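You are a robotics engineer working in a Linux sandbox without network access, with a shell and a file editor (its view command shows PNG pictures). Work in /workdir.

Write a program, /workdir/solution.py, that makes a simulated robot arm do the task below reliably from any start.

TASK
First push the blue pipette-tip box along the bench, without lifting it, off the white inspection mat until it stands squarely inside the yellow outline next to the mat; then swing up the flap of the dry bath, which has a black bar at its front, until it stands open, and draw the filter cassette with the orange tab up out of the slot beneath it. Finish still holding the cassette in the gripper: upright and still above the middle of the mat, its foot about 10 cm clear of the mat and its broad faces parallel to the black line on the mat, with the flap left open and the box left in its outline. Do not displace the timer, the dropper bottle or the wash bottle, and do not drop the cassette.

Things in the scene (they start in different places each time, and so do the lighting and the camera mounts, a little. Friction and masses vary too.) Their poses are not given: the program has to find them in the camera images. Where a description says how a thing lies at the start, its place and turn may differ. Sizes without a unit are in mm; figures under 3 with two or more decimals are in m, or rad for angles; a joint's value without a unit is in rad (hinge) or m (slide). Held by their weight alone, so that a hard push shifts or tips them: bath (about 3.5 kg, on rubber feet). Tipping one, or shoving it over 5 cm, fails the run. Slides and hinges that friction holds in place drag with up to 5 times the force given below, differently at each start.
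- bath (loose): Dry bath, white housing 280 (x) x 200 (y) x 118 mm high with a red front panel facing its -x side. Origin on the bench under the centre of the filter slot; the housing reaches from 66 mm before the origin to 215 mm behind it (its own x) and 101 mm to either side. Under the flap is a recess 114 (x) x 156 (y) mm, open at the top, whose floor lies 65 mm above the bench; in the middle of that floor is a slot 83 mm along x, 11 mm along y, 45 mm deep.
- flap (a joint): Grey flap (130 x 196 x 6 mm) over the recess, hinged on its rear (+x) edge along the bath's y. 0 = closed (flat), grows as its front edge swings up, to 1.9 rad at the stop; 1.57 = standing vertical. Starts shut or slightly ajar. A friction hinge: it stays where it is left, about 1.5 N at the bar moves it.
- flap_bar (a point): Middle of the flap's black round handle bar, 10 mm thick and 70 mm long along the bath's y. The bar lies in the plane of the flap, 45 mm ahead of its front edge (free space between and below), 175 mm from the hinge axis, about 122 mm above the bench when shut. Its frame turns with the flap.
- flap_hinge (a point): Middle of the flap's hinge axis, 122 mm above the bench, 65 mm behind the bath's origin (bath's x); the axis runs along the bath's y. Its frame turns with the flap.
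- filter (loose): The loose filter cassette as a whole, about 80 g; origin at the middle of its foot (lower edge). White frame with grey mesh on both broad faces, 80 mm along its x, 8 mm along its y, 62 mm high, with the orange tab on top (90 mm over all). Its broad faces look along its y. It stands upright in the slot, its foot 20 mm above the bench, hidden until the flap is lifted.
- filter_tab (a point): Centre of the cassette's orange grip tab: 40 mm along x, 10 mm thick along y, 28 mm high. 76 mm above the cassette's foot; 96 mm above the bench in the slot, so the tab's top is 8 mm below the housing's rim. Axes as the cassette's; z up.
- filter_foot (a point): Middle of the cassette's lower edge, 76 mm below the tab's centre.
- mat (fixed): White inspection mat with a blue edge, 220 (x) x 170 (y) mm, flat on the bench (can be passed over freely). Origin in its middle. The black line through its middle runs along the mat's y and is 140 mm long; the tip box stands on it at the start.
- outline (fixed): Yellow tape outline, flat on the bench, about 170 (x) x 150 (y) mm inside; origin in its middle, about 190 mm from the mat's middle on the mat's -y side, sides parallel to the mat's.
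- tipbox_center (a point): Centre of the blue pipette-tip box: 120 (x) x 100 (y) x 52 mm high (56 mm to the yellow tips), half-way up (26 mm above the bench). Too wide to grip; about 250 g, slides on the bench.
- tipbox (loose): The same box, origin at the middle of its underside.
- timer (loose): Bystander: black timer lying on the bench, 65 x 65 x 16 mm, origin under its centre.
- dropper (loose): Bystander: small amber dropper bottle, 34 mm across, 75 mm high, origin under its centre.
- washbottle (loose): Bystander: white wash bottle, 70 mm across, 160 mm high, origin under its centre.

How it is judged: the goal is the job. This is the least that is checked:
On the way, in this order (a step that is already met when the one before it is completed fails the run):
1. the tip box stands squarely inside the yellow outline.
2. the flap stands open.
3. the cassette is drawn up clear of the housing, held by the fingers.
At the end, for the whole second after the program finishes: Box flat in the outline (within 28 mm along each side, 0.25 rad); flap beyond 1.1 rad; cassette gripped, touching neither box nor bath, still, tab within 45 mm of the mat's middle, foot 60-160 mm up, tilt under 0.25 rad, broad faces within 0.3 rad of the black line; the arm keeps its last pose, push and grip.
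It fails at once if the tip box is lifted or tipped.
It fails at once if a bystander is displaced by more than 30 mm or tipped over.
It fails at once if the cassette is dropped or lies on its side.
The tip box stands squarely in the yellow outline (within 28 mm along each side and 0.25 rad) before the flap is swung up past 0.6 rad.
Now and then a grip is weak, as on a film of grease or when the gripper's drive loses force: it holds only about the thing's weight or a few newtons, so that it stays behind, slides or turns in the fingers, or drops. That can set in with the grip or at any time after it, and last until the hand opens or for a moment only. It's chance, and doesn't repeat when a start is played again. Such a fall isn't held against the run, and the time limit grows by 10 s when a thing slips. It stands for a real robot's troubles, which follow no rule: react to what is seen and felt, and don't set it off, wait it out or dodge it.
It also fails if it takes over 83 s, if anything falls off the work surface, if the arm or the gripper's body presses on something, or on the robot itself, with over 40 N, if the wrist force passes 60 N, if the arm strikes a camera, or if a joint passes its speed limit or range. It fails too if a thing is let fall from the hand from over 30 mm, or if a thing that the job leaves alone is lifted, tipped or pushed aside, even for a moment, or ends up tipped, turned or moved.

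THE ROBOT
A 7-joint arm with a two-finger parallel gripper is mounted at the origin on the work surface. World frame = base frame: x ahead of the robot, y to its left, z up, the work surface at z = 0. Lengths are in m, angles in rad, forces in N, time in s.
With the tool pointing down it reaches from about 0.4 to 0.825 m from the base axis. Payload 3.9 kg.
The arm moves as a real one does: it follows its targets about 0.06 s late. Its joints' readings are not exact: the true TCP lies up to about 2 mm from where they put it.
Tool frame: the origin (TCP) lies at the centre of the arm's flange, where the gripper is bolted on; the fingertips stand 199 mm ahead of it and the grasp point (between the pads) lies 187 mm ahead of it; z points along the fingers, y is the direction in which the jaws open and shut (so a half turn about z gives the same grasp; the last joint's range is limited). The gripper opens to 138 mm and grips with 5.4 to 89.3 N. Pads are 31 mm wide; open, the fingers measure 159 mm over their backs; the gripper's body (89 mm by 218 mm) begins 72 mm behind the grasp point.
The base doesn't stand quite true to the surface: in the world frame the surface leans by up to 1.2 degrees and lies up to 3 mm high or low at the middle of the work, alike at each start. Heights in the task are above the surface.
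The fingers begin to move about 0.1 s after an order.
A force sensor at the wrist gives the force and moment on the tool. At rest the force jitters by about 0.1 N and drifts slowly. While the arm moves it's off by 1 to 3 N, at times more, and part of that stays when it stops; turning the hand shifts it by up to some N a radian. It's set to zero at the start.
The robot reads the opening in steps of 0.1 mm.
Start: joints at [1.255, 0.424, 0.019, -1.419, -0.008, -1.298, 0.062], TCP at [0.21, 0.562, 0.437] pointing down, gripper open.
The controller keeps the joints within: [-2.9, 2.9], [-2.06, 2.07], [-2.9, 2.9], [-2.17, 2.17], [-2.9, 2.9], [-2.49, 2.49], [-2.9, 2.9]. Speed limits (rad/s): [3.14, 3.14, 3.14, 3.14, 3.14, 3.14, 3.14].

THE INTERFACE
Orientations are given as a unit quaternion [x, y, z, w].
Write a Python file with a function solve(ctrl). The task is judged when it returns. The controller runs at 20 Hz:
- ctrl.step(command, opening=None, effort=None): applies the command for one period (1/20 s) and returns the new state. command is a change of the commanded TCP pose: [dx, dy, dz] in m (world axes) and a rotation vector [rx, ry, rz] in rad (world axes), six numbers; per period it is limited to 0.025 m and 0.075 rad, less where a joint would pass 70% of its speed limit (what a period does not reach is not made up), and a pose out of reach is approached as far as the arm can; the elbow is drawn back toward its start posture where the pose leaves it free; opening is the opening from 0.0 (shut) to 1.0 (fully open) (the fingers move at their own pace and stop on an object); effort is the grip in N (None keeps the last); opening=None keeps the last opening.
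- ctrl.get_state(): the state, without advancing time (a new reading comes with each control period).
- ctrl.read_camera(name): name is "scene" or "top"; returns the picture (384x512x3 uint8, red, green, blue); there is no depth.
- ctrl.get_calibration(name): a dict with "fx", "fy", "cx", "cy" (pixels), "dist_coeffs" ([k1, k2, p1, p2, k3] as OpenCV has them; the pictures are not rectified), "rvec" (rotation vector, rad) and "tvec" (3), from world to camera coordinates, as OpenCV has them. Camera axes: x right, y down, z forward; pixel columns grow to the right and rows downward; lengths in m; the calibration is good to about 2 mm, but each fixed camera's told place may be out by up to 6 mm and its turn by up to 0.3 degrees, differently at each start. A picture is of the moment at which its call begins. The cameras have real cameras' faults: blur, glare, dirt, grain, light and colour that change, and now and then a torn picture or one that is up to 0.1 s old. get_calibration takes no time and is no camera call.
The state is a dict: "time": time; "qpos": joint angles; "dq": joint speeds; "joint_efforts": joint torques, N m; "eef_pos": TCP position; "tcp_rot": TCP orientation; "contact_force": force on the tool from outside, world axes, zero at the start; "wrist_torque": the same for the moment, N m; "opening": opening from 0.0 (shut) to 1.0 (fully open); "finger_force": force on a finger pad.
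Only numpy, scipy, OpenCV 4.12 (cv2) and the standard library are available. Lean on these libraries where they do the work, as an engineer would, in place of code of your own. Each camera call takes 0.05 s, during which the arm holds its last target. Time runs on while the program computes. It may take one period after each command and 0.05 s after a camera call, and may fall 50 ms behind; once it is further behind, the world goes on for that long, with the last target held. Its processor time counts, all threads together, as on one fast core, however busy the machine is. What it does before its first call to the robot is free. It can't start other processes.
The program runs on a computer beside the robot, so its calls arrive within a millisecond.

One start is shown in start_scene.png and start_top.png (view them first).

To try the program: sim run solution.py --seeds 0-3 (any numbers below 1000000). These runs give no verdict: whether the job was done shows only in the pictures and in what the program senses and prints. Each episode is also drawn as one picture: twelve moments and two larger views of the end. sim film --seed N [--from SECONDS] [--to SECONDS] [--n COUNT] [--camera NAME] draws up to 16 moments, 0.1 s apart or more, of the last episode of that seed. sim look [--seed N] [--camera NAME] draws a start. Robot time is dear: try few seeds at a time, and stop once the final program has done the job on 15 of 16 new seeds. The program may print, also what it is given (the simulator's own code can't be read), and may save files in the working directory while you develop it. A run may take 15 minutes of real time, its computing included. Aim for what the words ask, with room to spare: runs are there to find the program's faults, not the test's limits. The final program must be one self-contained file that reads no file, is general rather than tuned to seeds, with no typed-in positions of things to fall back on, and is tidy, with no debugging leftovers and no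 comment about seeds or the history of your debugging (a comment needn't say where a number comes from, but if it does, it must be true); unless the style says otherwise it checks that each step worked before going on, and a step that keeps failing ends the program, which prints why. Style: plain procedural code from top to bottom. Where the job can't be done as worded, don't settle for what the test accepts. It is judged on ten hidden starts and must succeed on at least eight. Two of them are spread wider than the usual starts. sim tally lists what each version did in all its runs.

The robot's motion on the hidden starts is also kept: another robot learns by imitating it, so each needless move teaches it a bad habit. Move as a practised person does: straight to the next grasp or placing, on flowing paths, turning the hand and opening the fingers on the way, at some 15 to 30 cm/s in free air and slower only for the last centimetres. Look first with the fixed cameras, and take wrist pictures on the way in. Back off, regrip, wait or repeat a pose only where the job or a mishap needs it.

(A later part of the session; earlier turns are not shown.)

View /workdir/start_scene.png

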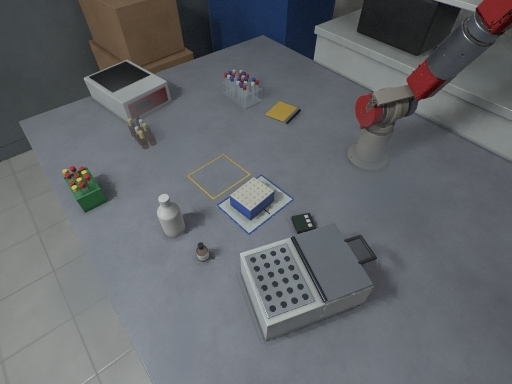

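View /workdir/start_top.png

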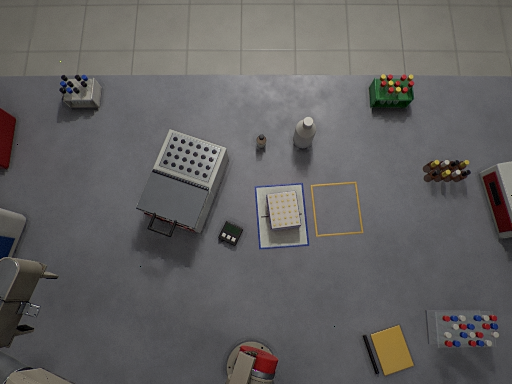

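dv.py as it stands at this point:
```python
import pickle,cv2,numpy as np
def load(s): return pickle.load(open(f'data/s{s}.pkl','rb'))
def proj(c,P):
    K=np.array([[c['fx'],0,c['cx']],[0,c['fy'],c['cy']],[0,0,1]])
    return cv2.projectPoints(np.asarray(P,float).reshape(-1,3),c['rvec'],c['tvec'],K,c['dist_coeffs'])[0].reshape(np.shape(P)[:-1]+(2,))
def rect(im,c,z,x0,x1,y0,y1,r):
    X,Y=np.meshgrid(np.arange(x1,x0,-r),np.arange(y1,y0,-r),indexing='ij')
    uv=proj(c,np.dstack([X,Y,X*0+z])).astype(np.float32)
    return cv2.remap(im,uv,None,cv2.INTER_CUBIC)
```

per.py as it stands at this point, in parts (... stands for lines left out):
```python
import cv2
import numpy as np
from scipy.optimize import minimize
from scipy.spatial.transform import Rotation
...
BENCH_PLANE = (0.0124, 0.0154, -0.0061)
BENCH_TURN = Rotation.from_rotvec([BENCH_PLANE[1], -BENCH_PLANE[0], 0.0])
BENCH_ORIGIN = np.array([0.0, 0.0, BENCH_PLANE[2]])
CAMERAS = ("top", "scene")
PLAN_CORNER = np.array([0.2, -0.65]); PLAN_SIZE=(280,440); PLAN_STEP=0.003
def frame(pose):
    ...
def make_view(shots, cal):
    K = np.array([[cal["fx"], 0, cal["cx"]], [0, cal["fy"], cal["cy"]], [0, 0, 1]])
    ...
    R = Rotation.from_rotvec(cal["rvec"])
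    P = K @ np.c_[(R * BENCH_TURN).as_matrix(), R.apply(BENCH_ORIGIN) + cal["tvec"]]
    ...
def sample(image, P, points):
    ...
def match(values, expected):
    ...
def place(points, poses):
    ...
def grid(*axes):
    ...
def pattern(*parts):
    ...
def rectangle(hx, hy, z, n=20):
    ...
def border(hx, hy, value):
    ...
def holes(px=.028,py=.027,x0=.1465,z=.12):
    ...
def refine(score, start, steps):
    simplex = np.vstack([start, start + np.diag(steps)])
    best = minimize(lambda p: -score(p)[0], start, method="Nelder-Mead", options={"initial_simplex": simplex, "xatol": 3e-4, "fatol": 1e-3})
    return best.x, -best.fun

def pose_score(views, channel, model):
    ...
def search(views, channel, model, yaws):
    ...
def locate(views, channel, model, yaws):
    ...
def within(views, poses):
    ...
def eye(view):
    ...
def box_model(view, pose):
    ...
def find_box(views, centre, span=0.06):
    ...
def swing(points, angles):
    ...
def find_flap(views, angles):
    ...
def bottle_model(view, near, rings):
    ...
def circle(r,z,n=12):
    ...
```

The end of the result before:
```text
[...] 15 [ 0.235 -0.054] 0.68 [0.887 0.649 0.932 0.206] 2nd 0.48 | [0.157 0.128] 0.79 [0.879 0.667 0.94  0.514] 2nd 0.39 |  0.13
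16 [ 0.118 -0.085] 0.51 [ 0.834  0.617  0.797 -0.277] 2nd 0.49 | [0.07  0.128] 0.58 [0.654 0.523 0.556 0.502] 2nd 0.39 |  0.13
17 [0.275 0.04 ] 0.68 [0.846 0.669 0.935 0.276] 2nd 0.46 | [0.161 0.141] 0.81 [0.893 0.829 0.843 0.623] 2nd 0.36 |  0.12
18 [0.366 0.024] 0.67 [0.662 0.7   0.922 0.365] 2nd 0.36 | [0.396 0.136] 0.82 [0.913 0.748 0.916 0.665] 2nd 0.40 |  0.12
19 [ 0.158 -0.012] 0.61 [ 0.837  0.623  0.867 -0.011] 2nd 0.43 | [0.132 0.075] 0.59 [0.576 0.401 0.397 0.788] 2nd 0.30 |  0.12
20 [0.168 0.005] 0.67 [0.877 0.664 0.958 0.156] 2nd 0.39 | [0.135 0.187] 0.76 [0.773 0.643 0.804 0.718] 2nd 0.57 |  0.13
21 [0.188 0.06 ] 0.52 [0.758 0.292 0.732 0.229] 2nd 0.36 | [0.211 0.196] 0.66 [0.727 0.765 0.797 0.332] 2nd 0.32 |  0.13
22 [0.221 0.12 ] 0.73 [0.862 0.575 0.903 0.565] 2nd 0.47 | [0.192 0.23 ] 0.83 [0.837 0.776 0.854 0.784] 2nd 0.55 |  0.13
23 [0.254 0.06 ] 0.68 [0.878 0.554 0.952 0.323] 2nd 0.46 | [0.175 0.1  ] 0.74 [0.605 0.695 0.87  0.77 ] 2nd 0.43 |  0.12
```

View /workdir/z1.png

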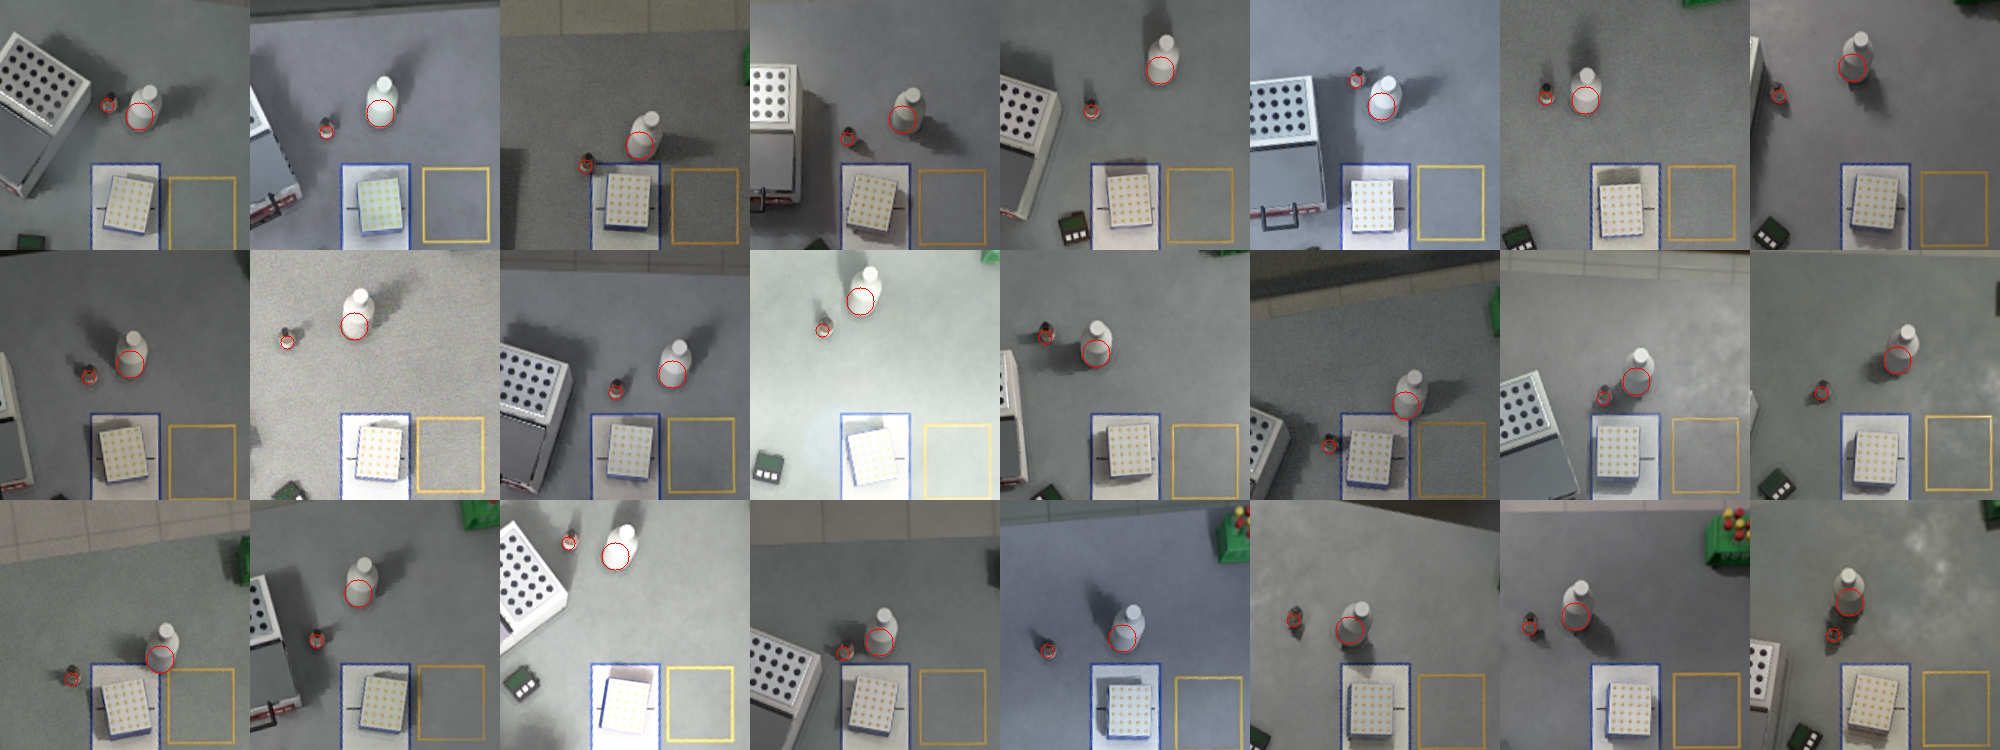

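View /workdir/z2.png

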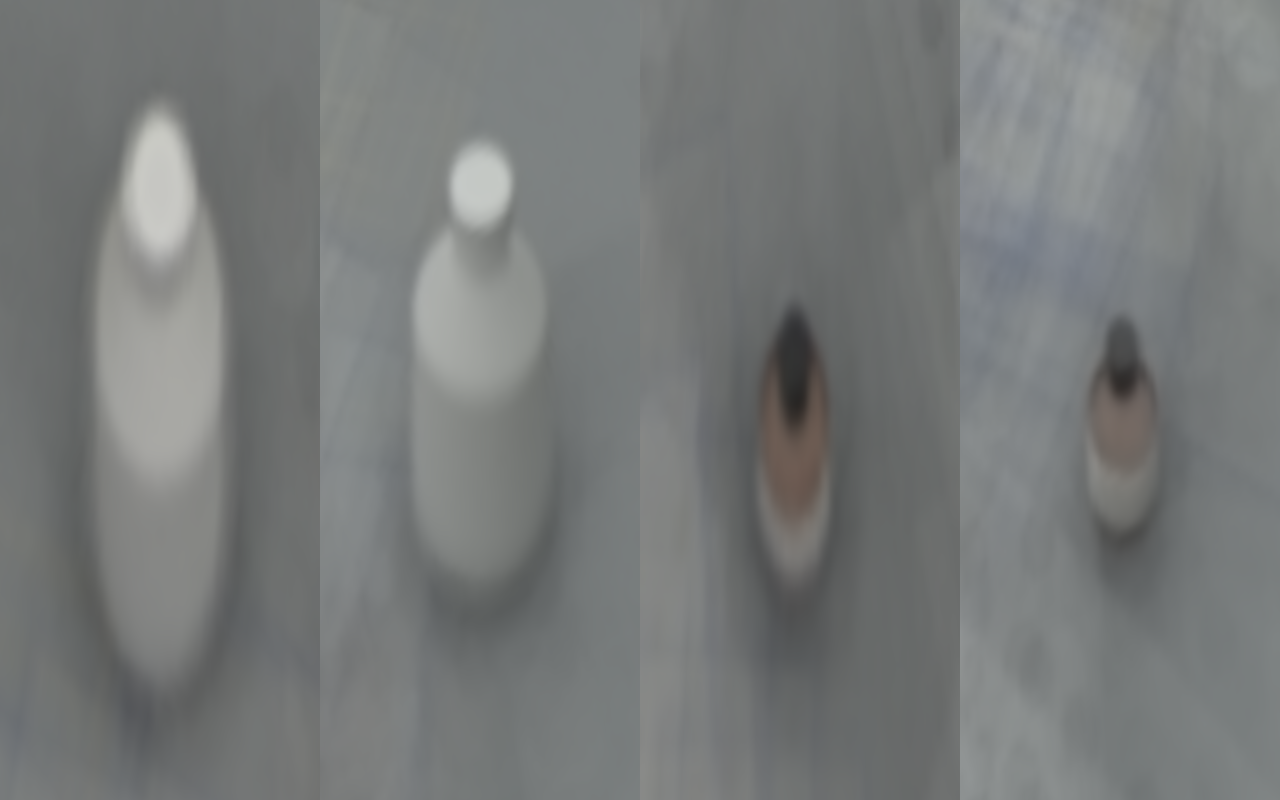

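```bash
cd /workdir; cat > solution.py <<'E'
"""Push the tip box into its outline, open the dry bath's flap and hold its filter over the mat.

Everything is worked out in the bench frame, in which the work surface is z = 0.
A thing's pose is (x, y, yaw). A hand pose is (x, y, z, yaw, tilt x, tilt y, gap): the grasp
point, the hand's turn about the vertical, its tilt as a rotation vector, and the jaws' gap.
"""
from types import SimpleNamespace

import cv2
import numpy as np
from scipy.ndimage import convolve1d
from scipy.optimize import minimize
from scipy.spatial.transform import Rotation

# The bench in the robot's frame, measured by touching it with the fingertips.
BENCH_TURN = Rotation.from_rotvec([0.0154, -0.0124, 0.0])
BENCH_ORIGIN = np.array([0.0, 0.0, -0.0061])

PERIOD = 0.05
GRASP_REACH = 0.187     # flange to grasp point
TIP_REACH = 0.012       # grasp point to fingertips
FULL_GAP = 0.138
FAST, MEDIUM, SLOW = 0.28, 0.14, 0.06
TURN_RATE = 1.1
TRAVEL_HEIGHT = 0.19    # the fingertips pass over the bath and its shut flap

BOX_HALF = np.array([0.06, 0.05])
BOX_HEIGHT = 0.052
HINGE = np.array([0.065, 0.0, 0.122])
BAR_RADIUS = 0.175
FLAP_OPEN = 1.75
TAB_HEIGHT = 0.096      # in the slot
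TAB_ABOVE_FOOT = 0.076
GRIP_WIDTH = 0.010      # of the bar and of the tab

CAMERAS = ("top", "scene")
PLAN_STEP = 0.003
PLAN_X = np.arange(0.2, 1.0, PLAN_STEP)
PLAN_Y = np.arange(-0.6, 0.65, PLAN_STEP)
TRIES = 4


class Failure(Exception):
    """A step cannot be done; the message says why."""


# ---------------------------------------------------------------- geometry

def grid(*axes):
    return np.stack(np.meshgrid(*axes, indexing="ij"), axis=-1).reshape(-1, len(axes))


def circle(radius, z, count=12):
    a = np.arange(count) * 2 * np.pi / count
    return np.c_[radius * np.cos(a), radius * np.sin(a), np.full(count, z)]


def rectangle(half_x, half_y, z, count=20, extent=0.95):
    t = np.linspace(-extent, extent, count)
    return np.vstack([grid(t * half_x, [-half_y, half_y], [z]),
                      grid([-half_x, half_x], t * half_y, [z])])


def frame(pose):
    c, s = np.cos(pose[2]), np.sin(pose[2])
    return np.array([[c, -s, 0, pose[0]], [s, c, 0, pose[1]], [0, 0, 1, 0], [0, 0, 0, 1.0]])


def outer(pose, points):
    """Points given in a thing's frame, in the frame that its pose is given in."""
    T = frame(pose)
    return np.asarray(points) @ T[:3, :3].T + T[:3, 3]


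def inner(pose, points):
    """The inverse of outer."""
    T = frame(pose)
    return (np.asarray(points) - T[:3, 3]) @ T[:3, :3]


def compose(parent, pose):
    return np.r_[outer(parent, [pose[0], pose[1], 0])[:2], parent[2] + pose[2]]


def relative(parent, pose):
    return np.r_[inner(parent, [pose[0], pose[1], 0])[:2], pose[2] - parent[2]]


def nearest_yaw(yaw, wanted):
    """Of the hand's turns that give the same grasp as yaw, the one nearest to wanted."""
    return yaw + np.pi * np.round((wanted - yaw) / np.pi)


def on_flap(points, angles):
    """Points (distance from the hinge, y) of the flap in the bath's frame, for each angle."""
    a = np.atleast_1d(angles)[:, None]
    r, y = np.asarray(points, float).T
    return HINGE + np.stack([-r * np.cos(a), y + 0 * a, r * np.sin(a)], axis=-1)


def hand_rotation(pose):
    return Rotation.from_rotvec([pose[4], pose[5], 0]) * Rotation.from_euler("xz", [np.pi, pose[3]])


def hand_at(parent, point, yaw, gap, tilt=(0.0, 0.0)):
    """A hand pose from one given in a thing's frame."""
    return np.r_[outer(parent, point), parent[2] + yaw, frame(parent)[:2, :2] @ tilt, gap]


def raised(pose, height):
    return np.r_[pose[:2], height, pose[3:]]


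# ---------------------------------------------------------------- vision
# A pattern is a set of points on a thing with the value that each should have in one channel
# of the picture. A pose is scored by the correlation of these with the values seen there.

def pattern(channel, *parts):
    expected = np.concatenate([np.full(len(points), float(value)) for points, value in parts])
    return channel, np.vstack([points for points, _ in parts]), expected - expected.mean()


def border_pattern(half_x, half_y, blueness):
    bands = ((-0.009, 0), (-0.002, blueness), (0.002, blueness), (0.009, 0))
    return pattern("blue", *[(rectangle(half_x + d, half_y + d, 0.0), v) for d, v in bands])


def box_pattern(camera):
    """The blue sides that face a camera, between the pale lid and the ground."""
    sx, sy = np.sign(camera[:2])
    t = np.linspace(-0.95, 0.95, 12)
    z = [0.006, 0.018, 0.032, 0.044]
    sides = np.vstack([grid([sx * 0.06], t * 0.05, z), grid(t * 0.06, [sy * 0.05], z)])
    lid = np.vstack([rectangle(0.055, 0.045, 0.054, 12), rectangle(0.04, 0.03, 0.054, 6)])
    around = np.vstack([grid([sx * 0.067], t * 0.05, [0]), grid(t * 0.06, [sy * 0.057], [0]),
                        grid([sx * 0.06], [-sy * 0.058], 2 * z), grid([-sx * 0.068], [sy * 0.05], 2 * z)])
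    tips = grid(0.019 * np.arange(-2.5, 3), 0.019 * np.arange(-2, 3), [0.056])
    return pattern("blue", (sides, 1), (lid, 0), (around, 0), (tips, -0.3))


WELLS = grid(0.1465 + 0.028 * np.arange(-1.5, 2), 0.027 * np.arange(-2.5, 3), [0.12])
BATH = pattern("light", *[((WELLS[:, None] + circle(r, 0, 8)).reshape(-1, 3), v)
                          for r, v in ((0.005, 0), (0.012, 1))])
MAT = border_pattern(0.107, 0.082, 1)
OUTLINE = border_pattern(0.088, 0.078, -1)
HANDLE = pattern("light",
                 (grid([0.173, 0.177], np.linspace(-0.028, 0.028, 12)), 0),
                 (grid([0.164, 0.186], np.linspace(-0.028, 0.028, 12)), 1),
                 (grid(np.linspace(0.14, 0.165, 6), [-0.0355, 0.0355]), 0),
                 (grid(np.linspace(0.14, 0.165, 6), [-0.046, -0.025, 0.025, 0.046]), 1))
WASH_CAP = pattern("light", (circle(0.004, 0.153, 3), 1), (circle(0.011, 0.153, 9), 1),
                   (circle(0.022, 0.153), 0))
WASH_SHOULDER = pattern("light", (circle(0.027, 0.1, 10), 1), (circle(0.043, 0.1, 10), 0))
DROPPER_CAP = pattern("light", (circle(0.004, 0.071, 6), 0), (circle(0.015, 0.071, 10), 1))
DROPPER_SHOULDER = pattern("red", (circle(0.012, 0.05, 10), 1), (circle(0.026, 0.05, 10), 0))


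def look(ctrl, shots):
    """One view for each camera: its projection from the bench frame and the picture's channels."""
    views = []
    for name in CAMERAS:
        cal = ctrl.get_calibration(name)
        K = np.array([[cal["fx"], 0, cal["cx"]], [0, cal["fy"], cal["cy"]], [0, 0, 1]])
        turn = Rotation.from_rotvec(cal["rvec"])
        rgb = np.mean([ctrl.read_camera(name) for _ in range(shots)], axis=0, dtype=np.float32)
        red, green, blue = cv2.split(cv2.undistort(rgb, K, np.asarray(cal["dist_coeffs"])))
        light = (red + green + blue) / 3 + 20
        views.append({"P": K @ np.c_[(turn * BENCH_TURN).as_matrix(), turn.apply(BENCH_ORIGIN) + cal["tvec"]],
                      "light": np.log(light),
                      "blue": (blue - (red + green) / 2) / light,
                      "red": (red - (green + blue) / 2) / light})
    return views


def seen_from(views, poses):
    """The views in a thing's frame, each by its own camera's estimate, which cancels its error."""
    return [dict(view, P=view["P"] @ frame(pose)) for view, pose in zip(views, poses)]


def camera_position(view):
    return -np.linalg.solve(view["P"][:, :3], view["P"][:, 3])


def sample(view, channel, x, y, z):
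    u, v, w = (a * x + b * y + (c * z + d) for a, b, c, d in view["P"].astype(np.float32))
    return cv2.remap(view[channel], np.float32(u / w), np.float32(v / w), cv2.INTER_LINEAR,
                     borderMode=cv2.BORDER_REPLICATE)


def correlation(values, expected):
    """Normalised along the last axis; a floor on the contrast keeps mere grain from scoring."""
    spread = np.sqrt(len(expected) * (values.var(axis=-1) + 0.02 ** 2))
    return values @ expected / (spread * np.linalg.norm(expected))


def score(pairs, poses):
    """The mean correlation over (view, pattern) pairs, for each pose."""
    px, py, yaw = np.float32(np.atleast_2d(poses)).T[..., None]
    c, s = np.cos(yaw), np.sin(yaw)
    scores = []
    for view, (channel, points, expected) in pairs:
        x, y, z = np.float32(points).T
        scores.append(correlation(sample(view, channel, c * x - s * y + px, s * x + c * y + py, z), expected))
    return np.mean(scores, axis=0)


def best_pose(pairs, candidates):
    """The best of the candidate poses, refined, and its score."""
    start = candidates[score(pairs, candidates).argmax()]
    simplex = np.vstack([start, start + np.diag([0.003, 0.003, 0.03])])
    best = minimize(lambda pose: -score(pairs, pose)[0], start, method="Nelder-Mead",
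                    options={"initial_simplex": simplex, "xatol": 5e-4, "fatol": 2e-3, "maxfev": 120})
    return best.x, -best.fun


def search_bench(view, flat_pattern, yaws):
    """The rough pose of a flat pattern, searched for in a plan view of the whole work area."""
    channel, points, expected = flat_pattern
    middle = points.mean(axis=0)
    plan = sample(view, channel, PLAN_X[:, None], PLAN_Y[None], middle[2])
    plan = cv2.GaussianBlur(plan, (0, 0), 1.0) - cv2.GaussianBlur(plan, (0, 0), 4.0)
    plan = np.clip(plan, -3 * plan.std(), 3 * plan.std())
    half = int(np.linalg.norm(points - middle, axis=1).max() / PLAN_STEP) + 2
    found = []
    for yaw in yaws:
        cells = np.rint(outer([0, 0, yaw], points - middle)[:, :2] / PLAN_STEP).astype(int) + half
        kernel = np.zeros((2 * half + 1, 2 * half + 1), np.float32)
        np.add.at(kernel, tuple(cells.T), expected)
        _, peak, _, (j, i) = cv2.minMaxLoc(cv2.filter2D(plan, -1, kernel))
        found.append((peak, *compose([PLAN_X[i], PLAN_Y[j], yaw], [-middle[0], -middle[1], 0])))
    return np.array(max(found)[1:])


def locate(views, name, flat_pattern, yaws):
    """The pose of a flat pattern as each camera sees it."""
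    shifts = np.arange(-0.018, 0.019, 0.003)
    for view in views:
        near = search_bench(view, flat_pattern, yaws) + grid(shifts, shifts, [0])
        poses, scores = zip(*[best_pose([(v, flat_pattern)], near) for v in views])
        if max(scores) > 0.6 and min(scores) > 0.25:
            return np.array(poses)
    raise Failure(f"the {name} is not found in the pictures")


def find_box(views, span):
    """The box's pose in the frame of the views, within span of its origin."""
    shifts = np.arange(-span, span + 0.001, 0.008)
    pose, quality = best_pose([(view, box_pattern(camera_position(view))) for view in views],
                              grid(shifts, shifts, np.arange(-0.48, 0.49, 0.12)))
    if quality < 0.5:
        raise Failure("the tip box is not found in the pictures")
    return pose


def find_flap(views, angles):
    """Of the angles, the one that puts the handle where views in the bath's frame show it."""
    channel, points, expected = HANDLE
    x, y, z = np.moveaxis(on_flap(points, angles), -1, 0)
    scores = np.mean([correlation(sample(view, channel, x, y, z), expected) for view in views], axis=0)
    if scores.max() < 0.25:
        raise Failure("the flap's bar is not found in the pictures")
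    return angles[scores.argmax()]


def find_bottles(views, mat, bath):
    """Points on the wash bottle and the dropper, from views in the mat's frame."""
    places = grid(np.arange(-0.2, 0.48, 0.005), np.arange(-0.3, 0.3, 0.005), [0])
    from_bath = np.abs(inner(bath, outer(mat, places)) - [0.075, 0, 0])
    places = places[(from_bath[:, 0] > 0.145) | (from_bath[:, 1] > 0.105)]
    top, scene = views
    wash = [(top, WASH_CAP), (scene, WASH_CAP), (top, WASH_SHOULDER)]
    dropper = [(view, part) for view in views for part in (DROPPER_CAP, DROPPER_SHOULDER)]
    wash_rings = [(0.035, 0.05), (0.035, 0.1), (0.028, 0.118), (0.017, 0.14), (0.017, 0.16)]
    dropper_rings = [(0.017, 0.025), (0.017, 0.05), (0.009, 0.075)]
    points = []
    for pairs, rings in ((wash, wash_rings), (dropper, dropper_rings)):
        pose = compose(mat, best_pose(pairs, places)[0])
        points += [outer(pose, circle(radius, z, 16)) for radius, z in rings]
    return np.vstack(points)


def read_scene(views):
    """Where everything stands at the start."""
    bath_seen = locate(views, "bath", BATH, np.arange(-1.2, 1.21, 0.08))
    mat_seen = locate(views, "mat", MAT, np.arange(-0.66, 0.67, 0.06))
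    outline_seen = locate(views, "outline", OUTLINE, mat_seen[:1, 2])
    bath, mat, outline = bath_seen.mean(axis=0), mat_seen.mean(axis=0), outline_seen.mean(axis=0)
    mat_views = seen_from(views, mat_seen)
    flap = find_flap(seen_from(views, bath_seen), np.arange(0, 0.5, 0.005))
    housing = rectangle(0.141, 0.101, 0.124, 30, 1.0) + [0.0745, 0, 0]
    flap_edges = np.vstack([grid([0.065, 0.1, 0.13], np.linspace(-0.098, 0.098, 20)),
                            grid([0.155, 0.18], np.linspace(-0.04, 0.04, 9))])
    bath_points = outer(bath, np.vstack([housing, on_flap(flap_edges, flap)[0] + [0, 0, 0.004]]))
    return SimpleNamespace(bath=bath, mat=mat, outline=outline, flap=flap,
                           bath_seen=bath_seen, mat_seen=mat_seen, outline_seen=outline_seen,
                           box=compose(mat, find_box(mat_views, 0.048)),
                           obstacles=np.vstack([bath_points, find_bottles(mat_views, mat, bath)]))


def insist(action):
    """The result of an action that depends on fresh pictures, tried again if it fails."""
    for _ in range(TRIES - 1):
        try:
            return action()
        except Failure:
            pass
    return action()


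# ---------------------------------------------------------------- motion

def measure(arm, state):
    arm.rotation = BENCH_TURN.inv() * Rotation.from_quat(state["tcp_rot"])
    flange = BENCH_TURN.inv().apply(state["eef_pos"] - BENCH_ORIGIN)
    arm.point = flange + arm.rotation.apply([0, 0, GRASP_REACH])
    arm.force = BENCH_TURN.inv().apply(state["contact_force"]) - arm.force_zero
    arm.gap = state["opening"] * FULL_GAP
    arm.finger_force = state["finger_force"]
    arm.time = state["time"]


def start_arm(ctrl):
    arm = SimpleNamespace(ctrl=ctrl, force_zero=np.zeros(3), effort=20.0)
    measure(arm, ctrl.get_state())
    yaw = arm.rotation.as_euler("xyz")[2]
    tilt = (arm.rotation * Rotation.from_euler("xz", [np.pi, yaw]).inv()).as_rotvec()
    arm.pose = np.r_[arm.point, yaw, tilt[:2], arm.gap]
    arm.previous = arm.pose
    return arm


def step(arm, pose, trim=0.15):
    """One period toward a hand pose. A share (trim) of the error that the arm's lag does not
    explain is added; it is left out while the hand is held fast by something."""
    due = 0.7 * arm.previous + 0.3 * getattr(arm, "before", arm.previous)
    old, new = hand_rotation(arm.pose), hand_rotation(pose)
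    turn = (new * old.inv()).as_rotvec() + trim * (hand_rotation(due) * arm.rotation.inv()).as_rotvec()
    shift = pose[:3] - arm.pose[:3] + trim * (due[:3] - arm.point)
    reach = old.apply([0, 0, GRASP_REACH])
    shift -= Rotation.from_rotvec(turn).apply(reach) - reach
    command = np.r_[BENCH_TURN.apply(shift), BENCH_TURN.apply(turn)]
    arm.before, arm.previous, arm.pose = arm.previous, arm.pose, np.array(pose)
    measure(arm, arm.ctrl.step(command, float(np.clip(pose[6] / FULL_GAP, 0, 1)), arm.effort))


def hold(arm, periods, trim=0.15):
    for _ in range(periods):
        step(arm, arm.pose, trim)


def zero_force(arm):
    readings = []
    for _ in range(2):
        hold(arm, 1)
        readings.append(arm.force)
    arm.force_zero = arm.force_zero + np.mean(readings, axis=0)


def smooth_path(start, legs):
    """A pose for each period through (pose, speed) legs, with the corners rounded off."""
    poses, times = [start], [0.0]
    for pose, speed in legs:
        change = pose - poses[-1]
        times.append(times[-1] + max(np.linalg.norm(change[:3]) / speed,
                                     np.linalg.norm(change[3:6]) / TURN_RATE, 1e-3))
        poses.append(pose)
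    window = np.hanning(11)[1:-1]
    ticks = np.arange(-3, times[-1] / PERIOD + 5) * PERIOD
    path = np.column_stack([np.interp(ticks, times, values) for values in np.transpose(poses)])
    return convolve1d(path, window / window.sum(), axis=0, mode="nearest")


def move(arm, legs, force_limit=20.0, carrying=False):
    """Follow the legs. Stops and returns False if the hand is blocked or loses what it carries."""
    for pose in smooth_path(arm.pose, legs):
        step(arm, pose, 0.15 if np.linalg.norm(arm.force) < 5 else 0.0)
        if np.linalg.norm(arm.force) > force_limit:
            step(arm, arm.previous, 0.0)
            step(arm, arm.before, 0.0)
            return False
        if carrying and not holding(arm):
            return False
    return True


def holding(arm):
    return 0.6 * GRIP_WIDTH < arm.gap < 1.5 * GRIP_WIDTH


def grip(arm, effort):
    """Close gently on the bar or the tab, giving way to the finger that touches first,
    then squeeze. Returns whether it is between the fingers."""
    zero_force(arm)
    jaws = hand_rotation(arm.pose).apply([0, 1, 0])
    arm.effort = 8.0
    for _ in range(30):
        side = arm.force @ jaws
        pose = arm.pose.copy()
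        pose[6] = max(pose[6] - 0.005, 0.0)
        if abs(side) > 1.5:
            pose[:3] += jaws * np.clip(0.00012 * side, -0.0012, 0.0012)
        elif pose[6] == 0 and arm.gap < GRIP_WIDTH + 0.0015:
            break
        step(arm, pose, 0.0)
    arm.effort = effort
    hold(arm, 2, 0.0)
    return holding(arm)


def release(arm, gap):
    arm.effort = 20.0
    step(arm, np.r_[arm.pose[:6], gap], 0.0)
    hold(arm, 3, 0.0)


# ---------------------------------------------------------------- the tip box
# A push frame sits at the box's centre with its x along the push. A stance is the hand's pose
# in that frame, with the edges of both fingers against the box's rear side.

def stance(half_depth, shift, spread, lean, roll):
    """Fingers spread either side of shift; the hand leans over the box and rolls sideways."""
    height = 0.025 + TIP_REACH + 0.0155 * np.sin(lean) + spread * abs(np.sin(roll))
    ahead = 0.0155 / np.cos(lean) + (BOX_HEIGHT - height) * np.tan(lean)
    return np.array([-half_depth - ahead, shift, height, 0.0, roll, lean, 2 * spread - 0.0105])


def clearance(pose, points):
    """How near the fingers and the gripper's body come to the points."""
    local = np.abs((points - pose[:3]) @ hand_rotation(pose).as_matrix() + [0, 0, 0.2])
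    finger = np.abs(local - [0, pose[6] / 2 + 0.006, 0.17]) - [0.017, 0.006, 0.042]
    body = local - [0.045, 0.109, 0.13]
    beyond = np.vstack([finger, body])
    return (np.linalg.norm(np.maximum(beyond, 0), axis=1) + np.minimum(beyond.max(axis=1), 0)).min()


def push_frames(start, end):
    """The frames along a push; the box is squared up over its first two thirds."""
    t = np.linspace(0, 1, 13)[:, None]
    return start + np.c_[t, t, np.minimum(1.5 * t, 1)] * (end - start)


def choose_stance(frames, half, obstacles, straddle):
    """The plainest stance that keeps clear of the obstacles, and its clearance. The fingers
    reach at least straddle to either side of the box's centre."""
    swept = [inner(pose, obstacles) for pose in frames]
    swept += [swept[0] + [0.012, 0, -z] for z in np.arange(0, 0.13, 0.02)]
    swept = np.vstack(swept)
    swept = swept[(np.linalg.norm(swept[:, :2] + [half[0], 0], axis=1) < 0.21) & (swept[:, 2] > 0)]
    options = grid(np.arange(-0.03, 0.031, 0.006), [0.04, 0.032, 0.025, 0.02], [0, 0.15, 0.3, 0.45],
                   [0, -0.1, 0.1, -0.2, 0.2, -0.3, 0.3])
    shift, spread, lean, roll = np.abs(options.T)
    costs = shift / 0.02 + (0.04 - spread) / 0.015 + lean / 0.25 + roll / 0.12
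    usable = (shift + spread < half[1] - 0.007) & (spread - shift > straddle) & (spread * roll < 0.008)
    best = (-np.inf, None, None)
    for cost, option in sorted(zip(costs[usable], options[usable].tolist())):
        pose = stance(half[0], *option)
        room = min(clearance(pose, swept), 0.02) if len(swept) else 0.02
        if room - 0.001 * cost > best[0]:
            best = (room - 0.001 * cost, pose, room)
        if room == 0.02:
            break
    return best[1:]


def plan_push(box, outline, obstacles):
    """The pushes, as (frames, stance), that bring the box to the outline."""
    way = relative(box, outline)
    quarter = int(np.round(np.arctan2(way[1], way[0]) / (np.pi / 2)))
    half = BOX_HALF[::-1] if quarter % 2 else BOX_HALF
    start, end = (pose + [0, 0, quarter * np.pi / 2] for pose in (box, outline))
    frames = push_frames(start, end)
    pose, room = choose_stance(frames, half, obstacles, 0.011)
    if room < 0.008:
        # Hemmed in: a short push with the fingers off centre makes room for the proper one.
        freed = compose(start, [0.045, 0, 0])
        first, rest = push_frames(start, freed), push_frames(freed, end)
        first_pose, first_room = choose_stance(first, half, obstacles, -0.005)
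        rest_pose, rest_room = choose_stance(rest, half, obstacles, 0.011)
        if min(first_room, rest_room) > room:
            return [(first, first_pose), (rest, rest_pose)]
    return [(frames, pose)]


def push_legs(scene):
    """The legs that lead the hand down behind the box, through the push, and up again."""
    legs = []
    for frames, pose in plan_push(scene.box, scene.outline, scene.obstacles):
        yaw = nearest_yaw(frames[0][2], scene.outline[2] + np.pi / 4) - frames[0][2]
        touching = [hand_at(f, pose[:3], yaw, pose[6], pose[4:6]) for f in frames]
        before, after = (hand_at(f, pose[:3] - [0.012, 0, 0], yaw, pose[6], pose[4:6]) for f in frames[[0, -1]])
        if not legs:
            legs += [(raised(before, TRAVEL_HEIGHT), FAST), (raised(before, 0.09), FAST)]
        legs += [(before, MEDIUM), (touching[0], 0.04)]
        legs += [(p, 0.12) for p in touching[1:-1]] + [(touching[-1], 0.04), (after, SLOW)]
    away = hand_at(frames[-5], pose[:3], yaw, pose[6], pose[4:6])
    return legs + [(raised(after, 0.07), MEDIUM), (raised(away, TRAVEL_HEIGHT - 0.015), FAST)]


def push_box(arm, scene):
    """Ends with the open fingers at the flap's bar, from where the box is in plain view."""
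    for _ in range(TRIES):
        if not move(arm, push_legs(scene) + bar_legs(scene)):
            raise Failure("the hand is blocked on its way with the tip box or to the bar")
        miss = insist(lambda: find_box(seen_from(look(arm.ctrl, 1), scene.outline_seen), 0.048))
        print(f"box {miss[0] * 1000:.0f}, {miss[1] * 1000:.0f} mm and {miss[2]:.2f} rad from the outline's middle")
        if np.abs(miss[:2]).max() < 0.018 and abs(miss[2]) < 0.15:
            return
        scene.box = compose(scene.outline, miss)
        move(arm, [(raised(arm.pose, TRAVEL_HEIGHT), MEDIUM)])
    raise Failure("the tip box does not come to stand in the outline")


# ---------------------------------------------------------------- the flap

def bar_pose(scene, angle, gap):
    """The hand upright at the bar, which lies a little deeper than the grasp point."""
    point = on_flap([[BAR_RADIUS, 0]], angle)[0, 0] - [0, 0, 0.007]
    return hand_at(scene.bath, point, np.pi / 2, gap)


def bar_legs(scene):
    pose = bar_pose(scene, scene.flap, 0.038)
    return [(raised(pose, pose[2] + 0.07), FAST), (raised(pose, pose[2] + 0.025), MEDIUM), (pose, 0.08)]


def swing_flap(arm, scene):
    """Carry the gripped bar round the hinge, giving way to all force but that along the arc.
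    Returns whether it stayed in the fingers to the end."""
    arc = smooth_path(np.r_[BAR_RADIUS * scene.flap, np.zeros(6)],
                      [(np.r_[BAR_RADIUS * FLAP_OPEN, np.zeros(6)], 0.13)])[:, 0] / BAR_RADIUS
    offset = arm.pose - bar_pose(scene, scene.flap, 0.0)
    for angle in arc:
        along = frame(scene.bath)[:3, :3] @ [np.sin(angle), 0, np.cos(angle)]
        drag = -arm.force @ along
        offset[:3] += np.clip(0.0001 * (arm.force + drag * along), -0.0015, 0.0015)
        step(arm, bar_pose(scene, angle, 0.0) + offset, 0.0)
        scene.flap = angle
        if not holding(arm):
            return False
        if np.linalg.norm(arm.force) > 25:
            return angle > FLAP_OPEN - 0.15
    return True


def open_flap(arm, scene):
    for _ in range(TRIES):
        aimed = arm.pose[:2]
        gripped = grip(arm, 22.0)
        if gripped:
            scene.bath[:2] += arm.pose[:2] - aimed
        opened = gripped and swing_flap(arm, scene)
        release(arm, 0.04)
        if opened:
            return
        print("the bar is lost; looking for it")
        above = raised(arm.pose, arm.pose[2] + 0.05)
        aside = hand_at(scene.bath, [-0.05, -0.2, above[2]], np.pi / 2, 0.04)
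        move(arm, [(above, MEDIUM), (aside, FAST)])
        angles = np.arange(0, min(scene.flap + 0.4, 1.9), 0.005)
        scene.flap = insist(lambda: find_flap(seen_from(look(arm.ctrl, 2), scene.bath_seen), angles))
        move(arm, bar_legs(scene))
    raise Failure("the flap cannot be swung open")


# ---------------------------------------------------------------- the cassette

def draw_cassette(arm, scene):
    def over_slot(x, y, z, yaw=0.0, gap=0.036):
        return hand_at(scene.bath, [x, y, z], yaw, gap)

    top = arm.pose[2] + 0.045
    legs = [(raised(arm.pose, top), MEDIUM), (over_slot(0.02, 0, top - 0.02, 0.6), FAST),
            (over_slot(0, 0, 0.25), FAST), (over_slot(0, 0, 0.135), FAST), (over_slot(0, 0, TAB_HEIGHT), 0.08)]
    for _ in range(TRIES):
        if not move(arm, legs, 15.0):
            raise Failure("the hand is blocked on its way to the cassette")
        if grip(arm, 50.0):
            yaw = nearest_yaw(scene.mat[2] + np.pi / 2, scene.bath[2]) - scene.mat[2]
            side = np.sign(relative(scene.bath, scene.mat)[1])
            carry = [(raised(arm.pose, TAB_HEIGHT + 0.05), 0.08), (raised(arm.pose, 0.23), MEDIUM),
                     (over_slot(0, side * 0.13, 0.225, gap=0), 0.22),
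                     (hand_at(scene.mat, [0, 0, 0.1 + TAB_ABOVE_FOOT], yaw, 0), 0.22)]
            if move(arm, carry, 25.0, carrying=True):
                hold(arm, 6)
                return
        raise Failure("lost cassette")


def solve(ctrl):
    try:
        scene = insist(lambda: read_scene(look(ctrl, 2)))
        arm = start_arm(ctrl)
        push_box(arm, scene)
        open_flap(arm, scene)
        draw_cassette(arm, scene)
        print("done: the cassette is held above the mat")
    except Failure as reason:
        print(f"stopped: {reason}")
E
python3 - <<'E'
s=open('/workdir/solution.py').read()
s=s.replace('''due = 0.7 * arm.previous + 0.3 * getattr(arm, "before", arm.previous)''','due = 0.7 * arm.previous + 0.3 * arm.before').replace("arm.previous = arm.pose\n","arm.before = arm.previous = arm.pose\n")
open('/workdir/solution.py','w').write(s)
E
cat > t4.py <<'E'
import solution as S,time,sys,glob
from dv import *
np.set_printoptions(precision=3,suppress=True,linewidth=200);cv2.setNumThreads(1)
class C:
    def __init__(s,d):s.d=d;s.i=0
    def get_calibration(s,n):return s.d['cal_'+n]
    def read_camera(s,n):s.i+=1;return s.d[n][s.i%3]
bp=S.best_pose;Q=[]
def bp2(*a):
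    r=bp(*a);Q.append(r[1]);return r
S.best_pose=bp2
cs=S.choose_stance;RM=[]
def cs2(*a):
    r=cs(*a);RM.append(r[1]);return r
S.choose_stance=cs2
for s in sorted(int(f[6:-4]) for f in glob.glob('data/s*.pkl')):
    Q.clear();RM.clear();d=load(s);t=time.process_time()
    try: sc=S.read_scene(S.look(C(d),2))
    except S.Failure as e: print(s,e,Q);continue
    t1=time.process_time()
    pl=S.plan_push(sc.box,sc.outline,sc.obstacles)
    print(s,np.round(Q,2),'flap %.3f'%sc.flap,S.relative(sc.mat,sc.box),'%.2f %.2f'%(t1-t,time.process_time()-t1),np.array(RM)*1e3//1,*[p[1][[1,4,5,6]] for p in pl])
E
python3 t4.py
```

```text
0 [0.97 0.99 0.92 0.64 0.99 0.82 0.85 0.83 0.83] flap 0.085 [ 0.002 -0.006 -0.204] 0.38 0.00 [20.] [-0.    0.    0.    0.07]
1 [0.98 0.99 0.96 0.63 0.99 0.84 0.89 0.82 0.82] flap 0.090 [-0.002 -0.009  0.089] 0.37 0.00 [20.] [-0.    0.    0.    0.07]
2 [0.96 0.99 0.87 0.53 0.98 0.67 0.85 0.81 0.82] flap 0.005 [ 0.007 -0.002 -0.052] 0.37 0.01 [20.] [-0.012  0.1    0.     0.07 ]
3 [0.93 0.98 0.93 0.79 0.98 0.84 0.77 0.72 0.91] flap 0.065 [ 0.007  0.01  -0.19 ] 0.34 0.00 [20.] [-0.    0.    0.    0.07]
4 [0.99 0.98 0.95 0.5  0.97 0.79 0.87 0.82 0.81] flap 0.130 [ 0.015 -0.011  0.081] 0.35 0.00 [20.] [-0.    0.    0.    0.07]
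5 [0.97 0.98 0.97 0.59 0.99 0.78 0.88 0.85 0.73] flap 0.010 [0.001 0.009 0.043] 0.37 0.09 [14.] [0.006 0.2   0.45  0.053]
6 [0.99 0.99 0.93 0.69 0.99 0.75 0.81 0.8  0.84] flap 0.090 [-0.008  0.013  0.066] 0.37 0.00 [20.] [-0.    0.    0.    0.07]
7 [0.96 0.99 0.96 0.54 0.99 0.74 0.89 0.75 0.68] flap 0.050 [ 0.01   0.005 -0.125] 0.35 0.00 [20.] [-0.    0.    0.    0.07]
8 [0.98 0.96 0.92 0.57 0.99 0.73 0.87 0.77 0.84] flap 0.000 [0.004 0.005 0.194] 0.35 0.00 [20.] [-0.    0.    0.    0.07]
9 [0.98 0.98 0.93 0.57 0.98 0.52 0.83 0.79 0.82] flap 0.000 [ 0.007 -0.007 -0.081] 0.33 0.00 [20.] [-0.    0.    0.    0.07]
10 [0.98 0.99 0.96 0.63 0.98 0.86 0.83 0.81 0.8 ] flap 0.050 [ 0.009 -0.01  -0.1  ] 0.35 0.00 [20.] [-0.    0.    0.    0.07]
11 [0.99 0.97 0.9  0.65 0.94 0.67 0.85 0.77 0.77] flap 0.120 [0.002 0.012 0.186] 0.34 0.00 [20.] [-0.    0.    0.    0.07]
12 [0.98 0.99 0.96 0.54 0.98 0.73 0.88 0.78 0.72] flap 0.140 [ 0.016 -0.008  0.066] 0.36 0.00 [20.] [-0.    0.    0.    0.07]
13 [0.98 1.   0.88 0.71 0.98 0.66 0.76 0.85 0.8 ] flap 0.160 [-0.011  0.014 -0.078] 0.35 0.40 [-1. 13. 20.] [-0.024  0.     0.     0.029] [-0.018  0.1    0.     0.053]
14 [0.98 0.99 0.94 0.84 0.97 0.83 0.87 0.75 0.78] flap 0.075 [0.005 0.019 0.001] 0.34 0.19 [11.] [-0.   -0.2   0.45  0.04]
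15 [0.99 0.99 0.97 0.75 0.97 0.8  0.89 0.83 0.83] flap 0.025 [-0.007  0.001 -0.094] 0.34 0.00 [20.] [-0.    0.    0.    0.07]
16 [0.98 0.98 0.9  0.47 0.98 0.35 0.83 0.78 0.63] flap 0.000 [-0.008 -0.002  0.195] 0.35 0.06 [20.] [-0.018  0.2    0.     0.053]
17 [0.99 0.99 0.96 0.54 0.92 0.65 0.83 0.83 0.84] flap 0.115 [ 0.005 -0.017 -0.127] 0.34 0.00 [20.] [-0.    0.    0.    0.07]
18 [0.99 0.97 0.95 0.6  0.98 0.59 0.81 0.79 0.84] flap 0.035 [ 0.005  0.005 -0.157] 0.36 0.00 [20.] [-0.    0.    0.    0.07]
19 [0.99 0.97 0.96 0.52 0.98 0.79 0.78 0.83 0.61] flap 0.070 [-0.     0.006 -0.167] 0.35 0.01 [20.] [-0.012  0.     0.15   0.07 ]
20 [0.99 0.95 0.92 0.52 0.98 0.75 0.89 0.82 0.79] flap 0.110 [-0.014 -0.005 -0.015] 0.33 0.00 [20.] [-0.    0.    0.    0.07]
21 [0.95 0.96 0.93 0.71 0.99 0.79 0.88 0.62 0.68] flap 0.050 [-0.008  0.016 -0.027] 0.34 0.00 [20.] [-0.    0.    0.    0.07]
22 [0.94 0.99 0.9  0.55 0.99 0.72 0.89 0.78 0.86] flap 0.000 [-0.011 -0.004 -0.04 ] 0.35 0.00 [20.] [-0.    0.    0.    0.07]
23 [0.98 0.99 0.95 0.72 0.97 0.79 0.75 0.79 0.76] flap 0.135 [ 0.008  0.005 -0.179] 0.33 0.00 [20.] [-0.    0.    0.    0.07]
```

```bash
cd /workdir; cat > t5.py <<'E'
import solution as S
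from dv import *
class C:
    def __init__(s,d):s.d=d;s.i=0
    def get_calibration(s,n):return s.d['cal_'+n]
    def read_camera(s,n):s.i+=1;return s.d[n][s.i%3]
T=[]
for s in range(24):
    V=S.look(C(load(s)),2);sc=S.read_scene(V);B=S.seen_from(V,sc.bath_seen)
    G=S.grid(np.arange(.11,.21,.0008),np.arange(-.07,.07,.00112)[:125]);P=S.on_flap(G,sc.flap)[0].reshape(-1,125,3)
    t=[]
    for v in B:
        im=S.sample(v,'light',*np.moveaxis(P,-1,0));im=cv2.cvtColor(cv2.normalize(im,None,0,255,cv2.NORM_MINMAX).astype(np.uint8),cv2.COLOR_GRAY2BGR)
        im[81,:20]=im[81,-20:]=(0,0,255);im[:12,31]=im[:12,94]=im[-15:,31]=im[-15:,94]=(0,0,255);t.append(im)
    t=np.hstack(t);cv2.putText(t,f'{s} {sc.flap:.2f}',(2,12),0,.4,(0,255,0));T.append(t)
cv2.imwrite('z1.png',cv2.resize(np.vstack([np.hstack(T[i*4:i*4+4]) for i in range(6)]),None,fx=1.8,fy=1.8))
E
python3 t5.py
```

View /workdir/z1.png

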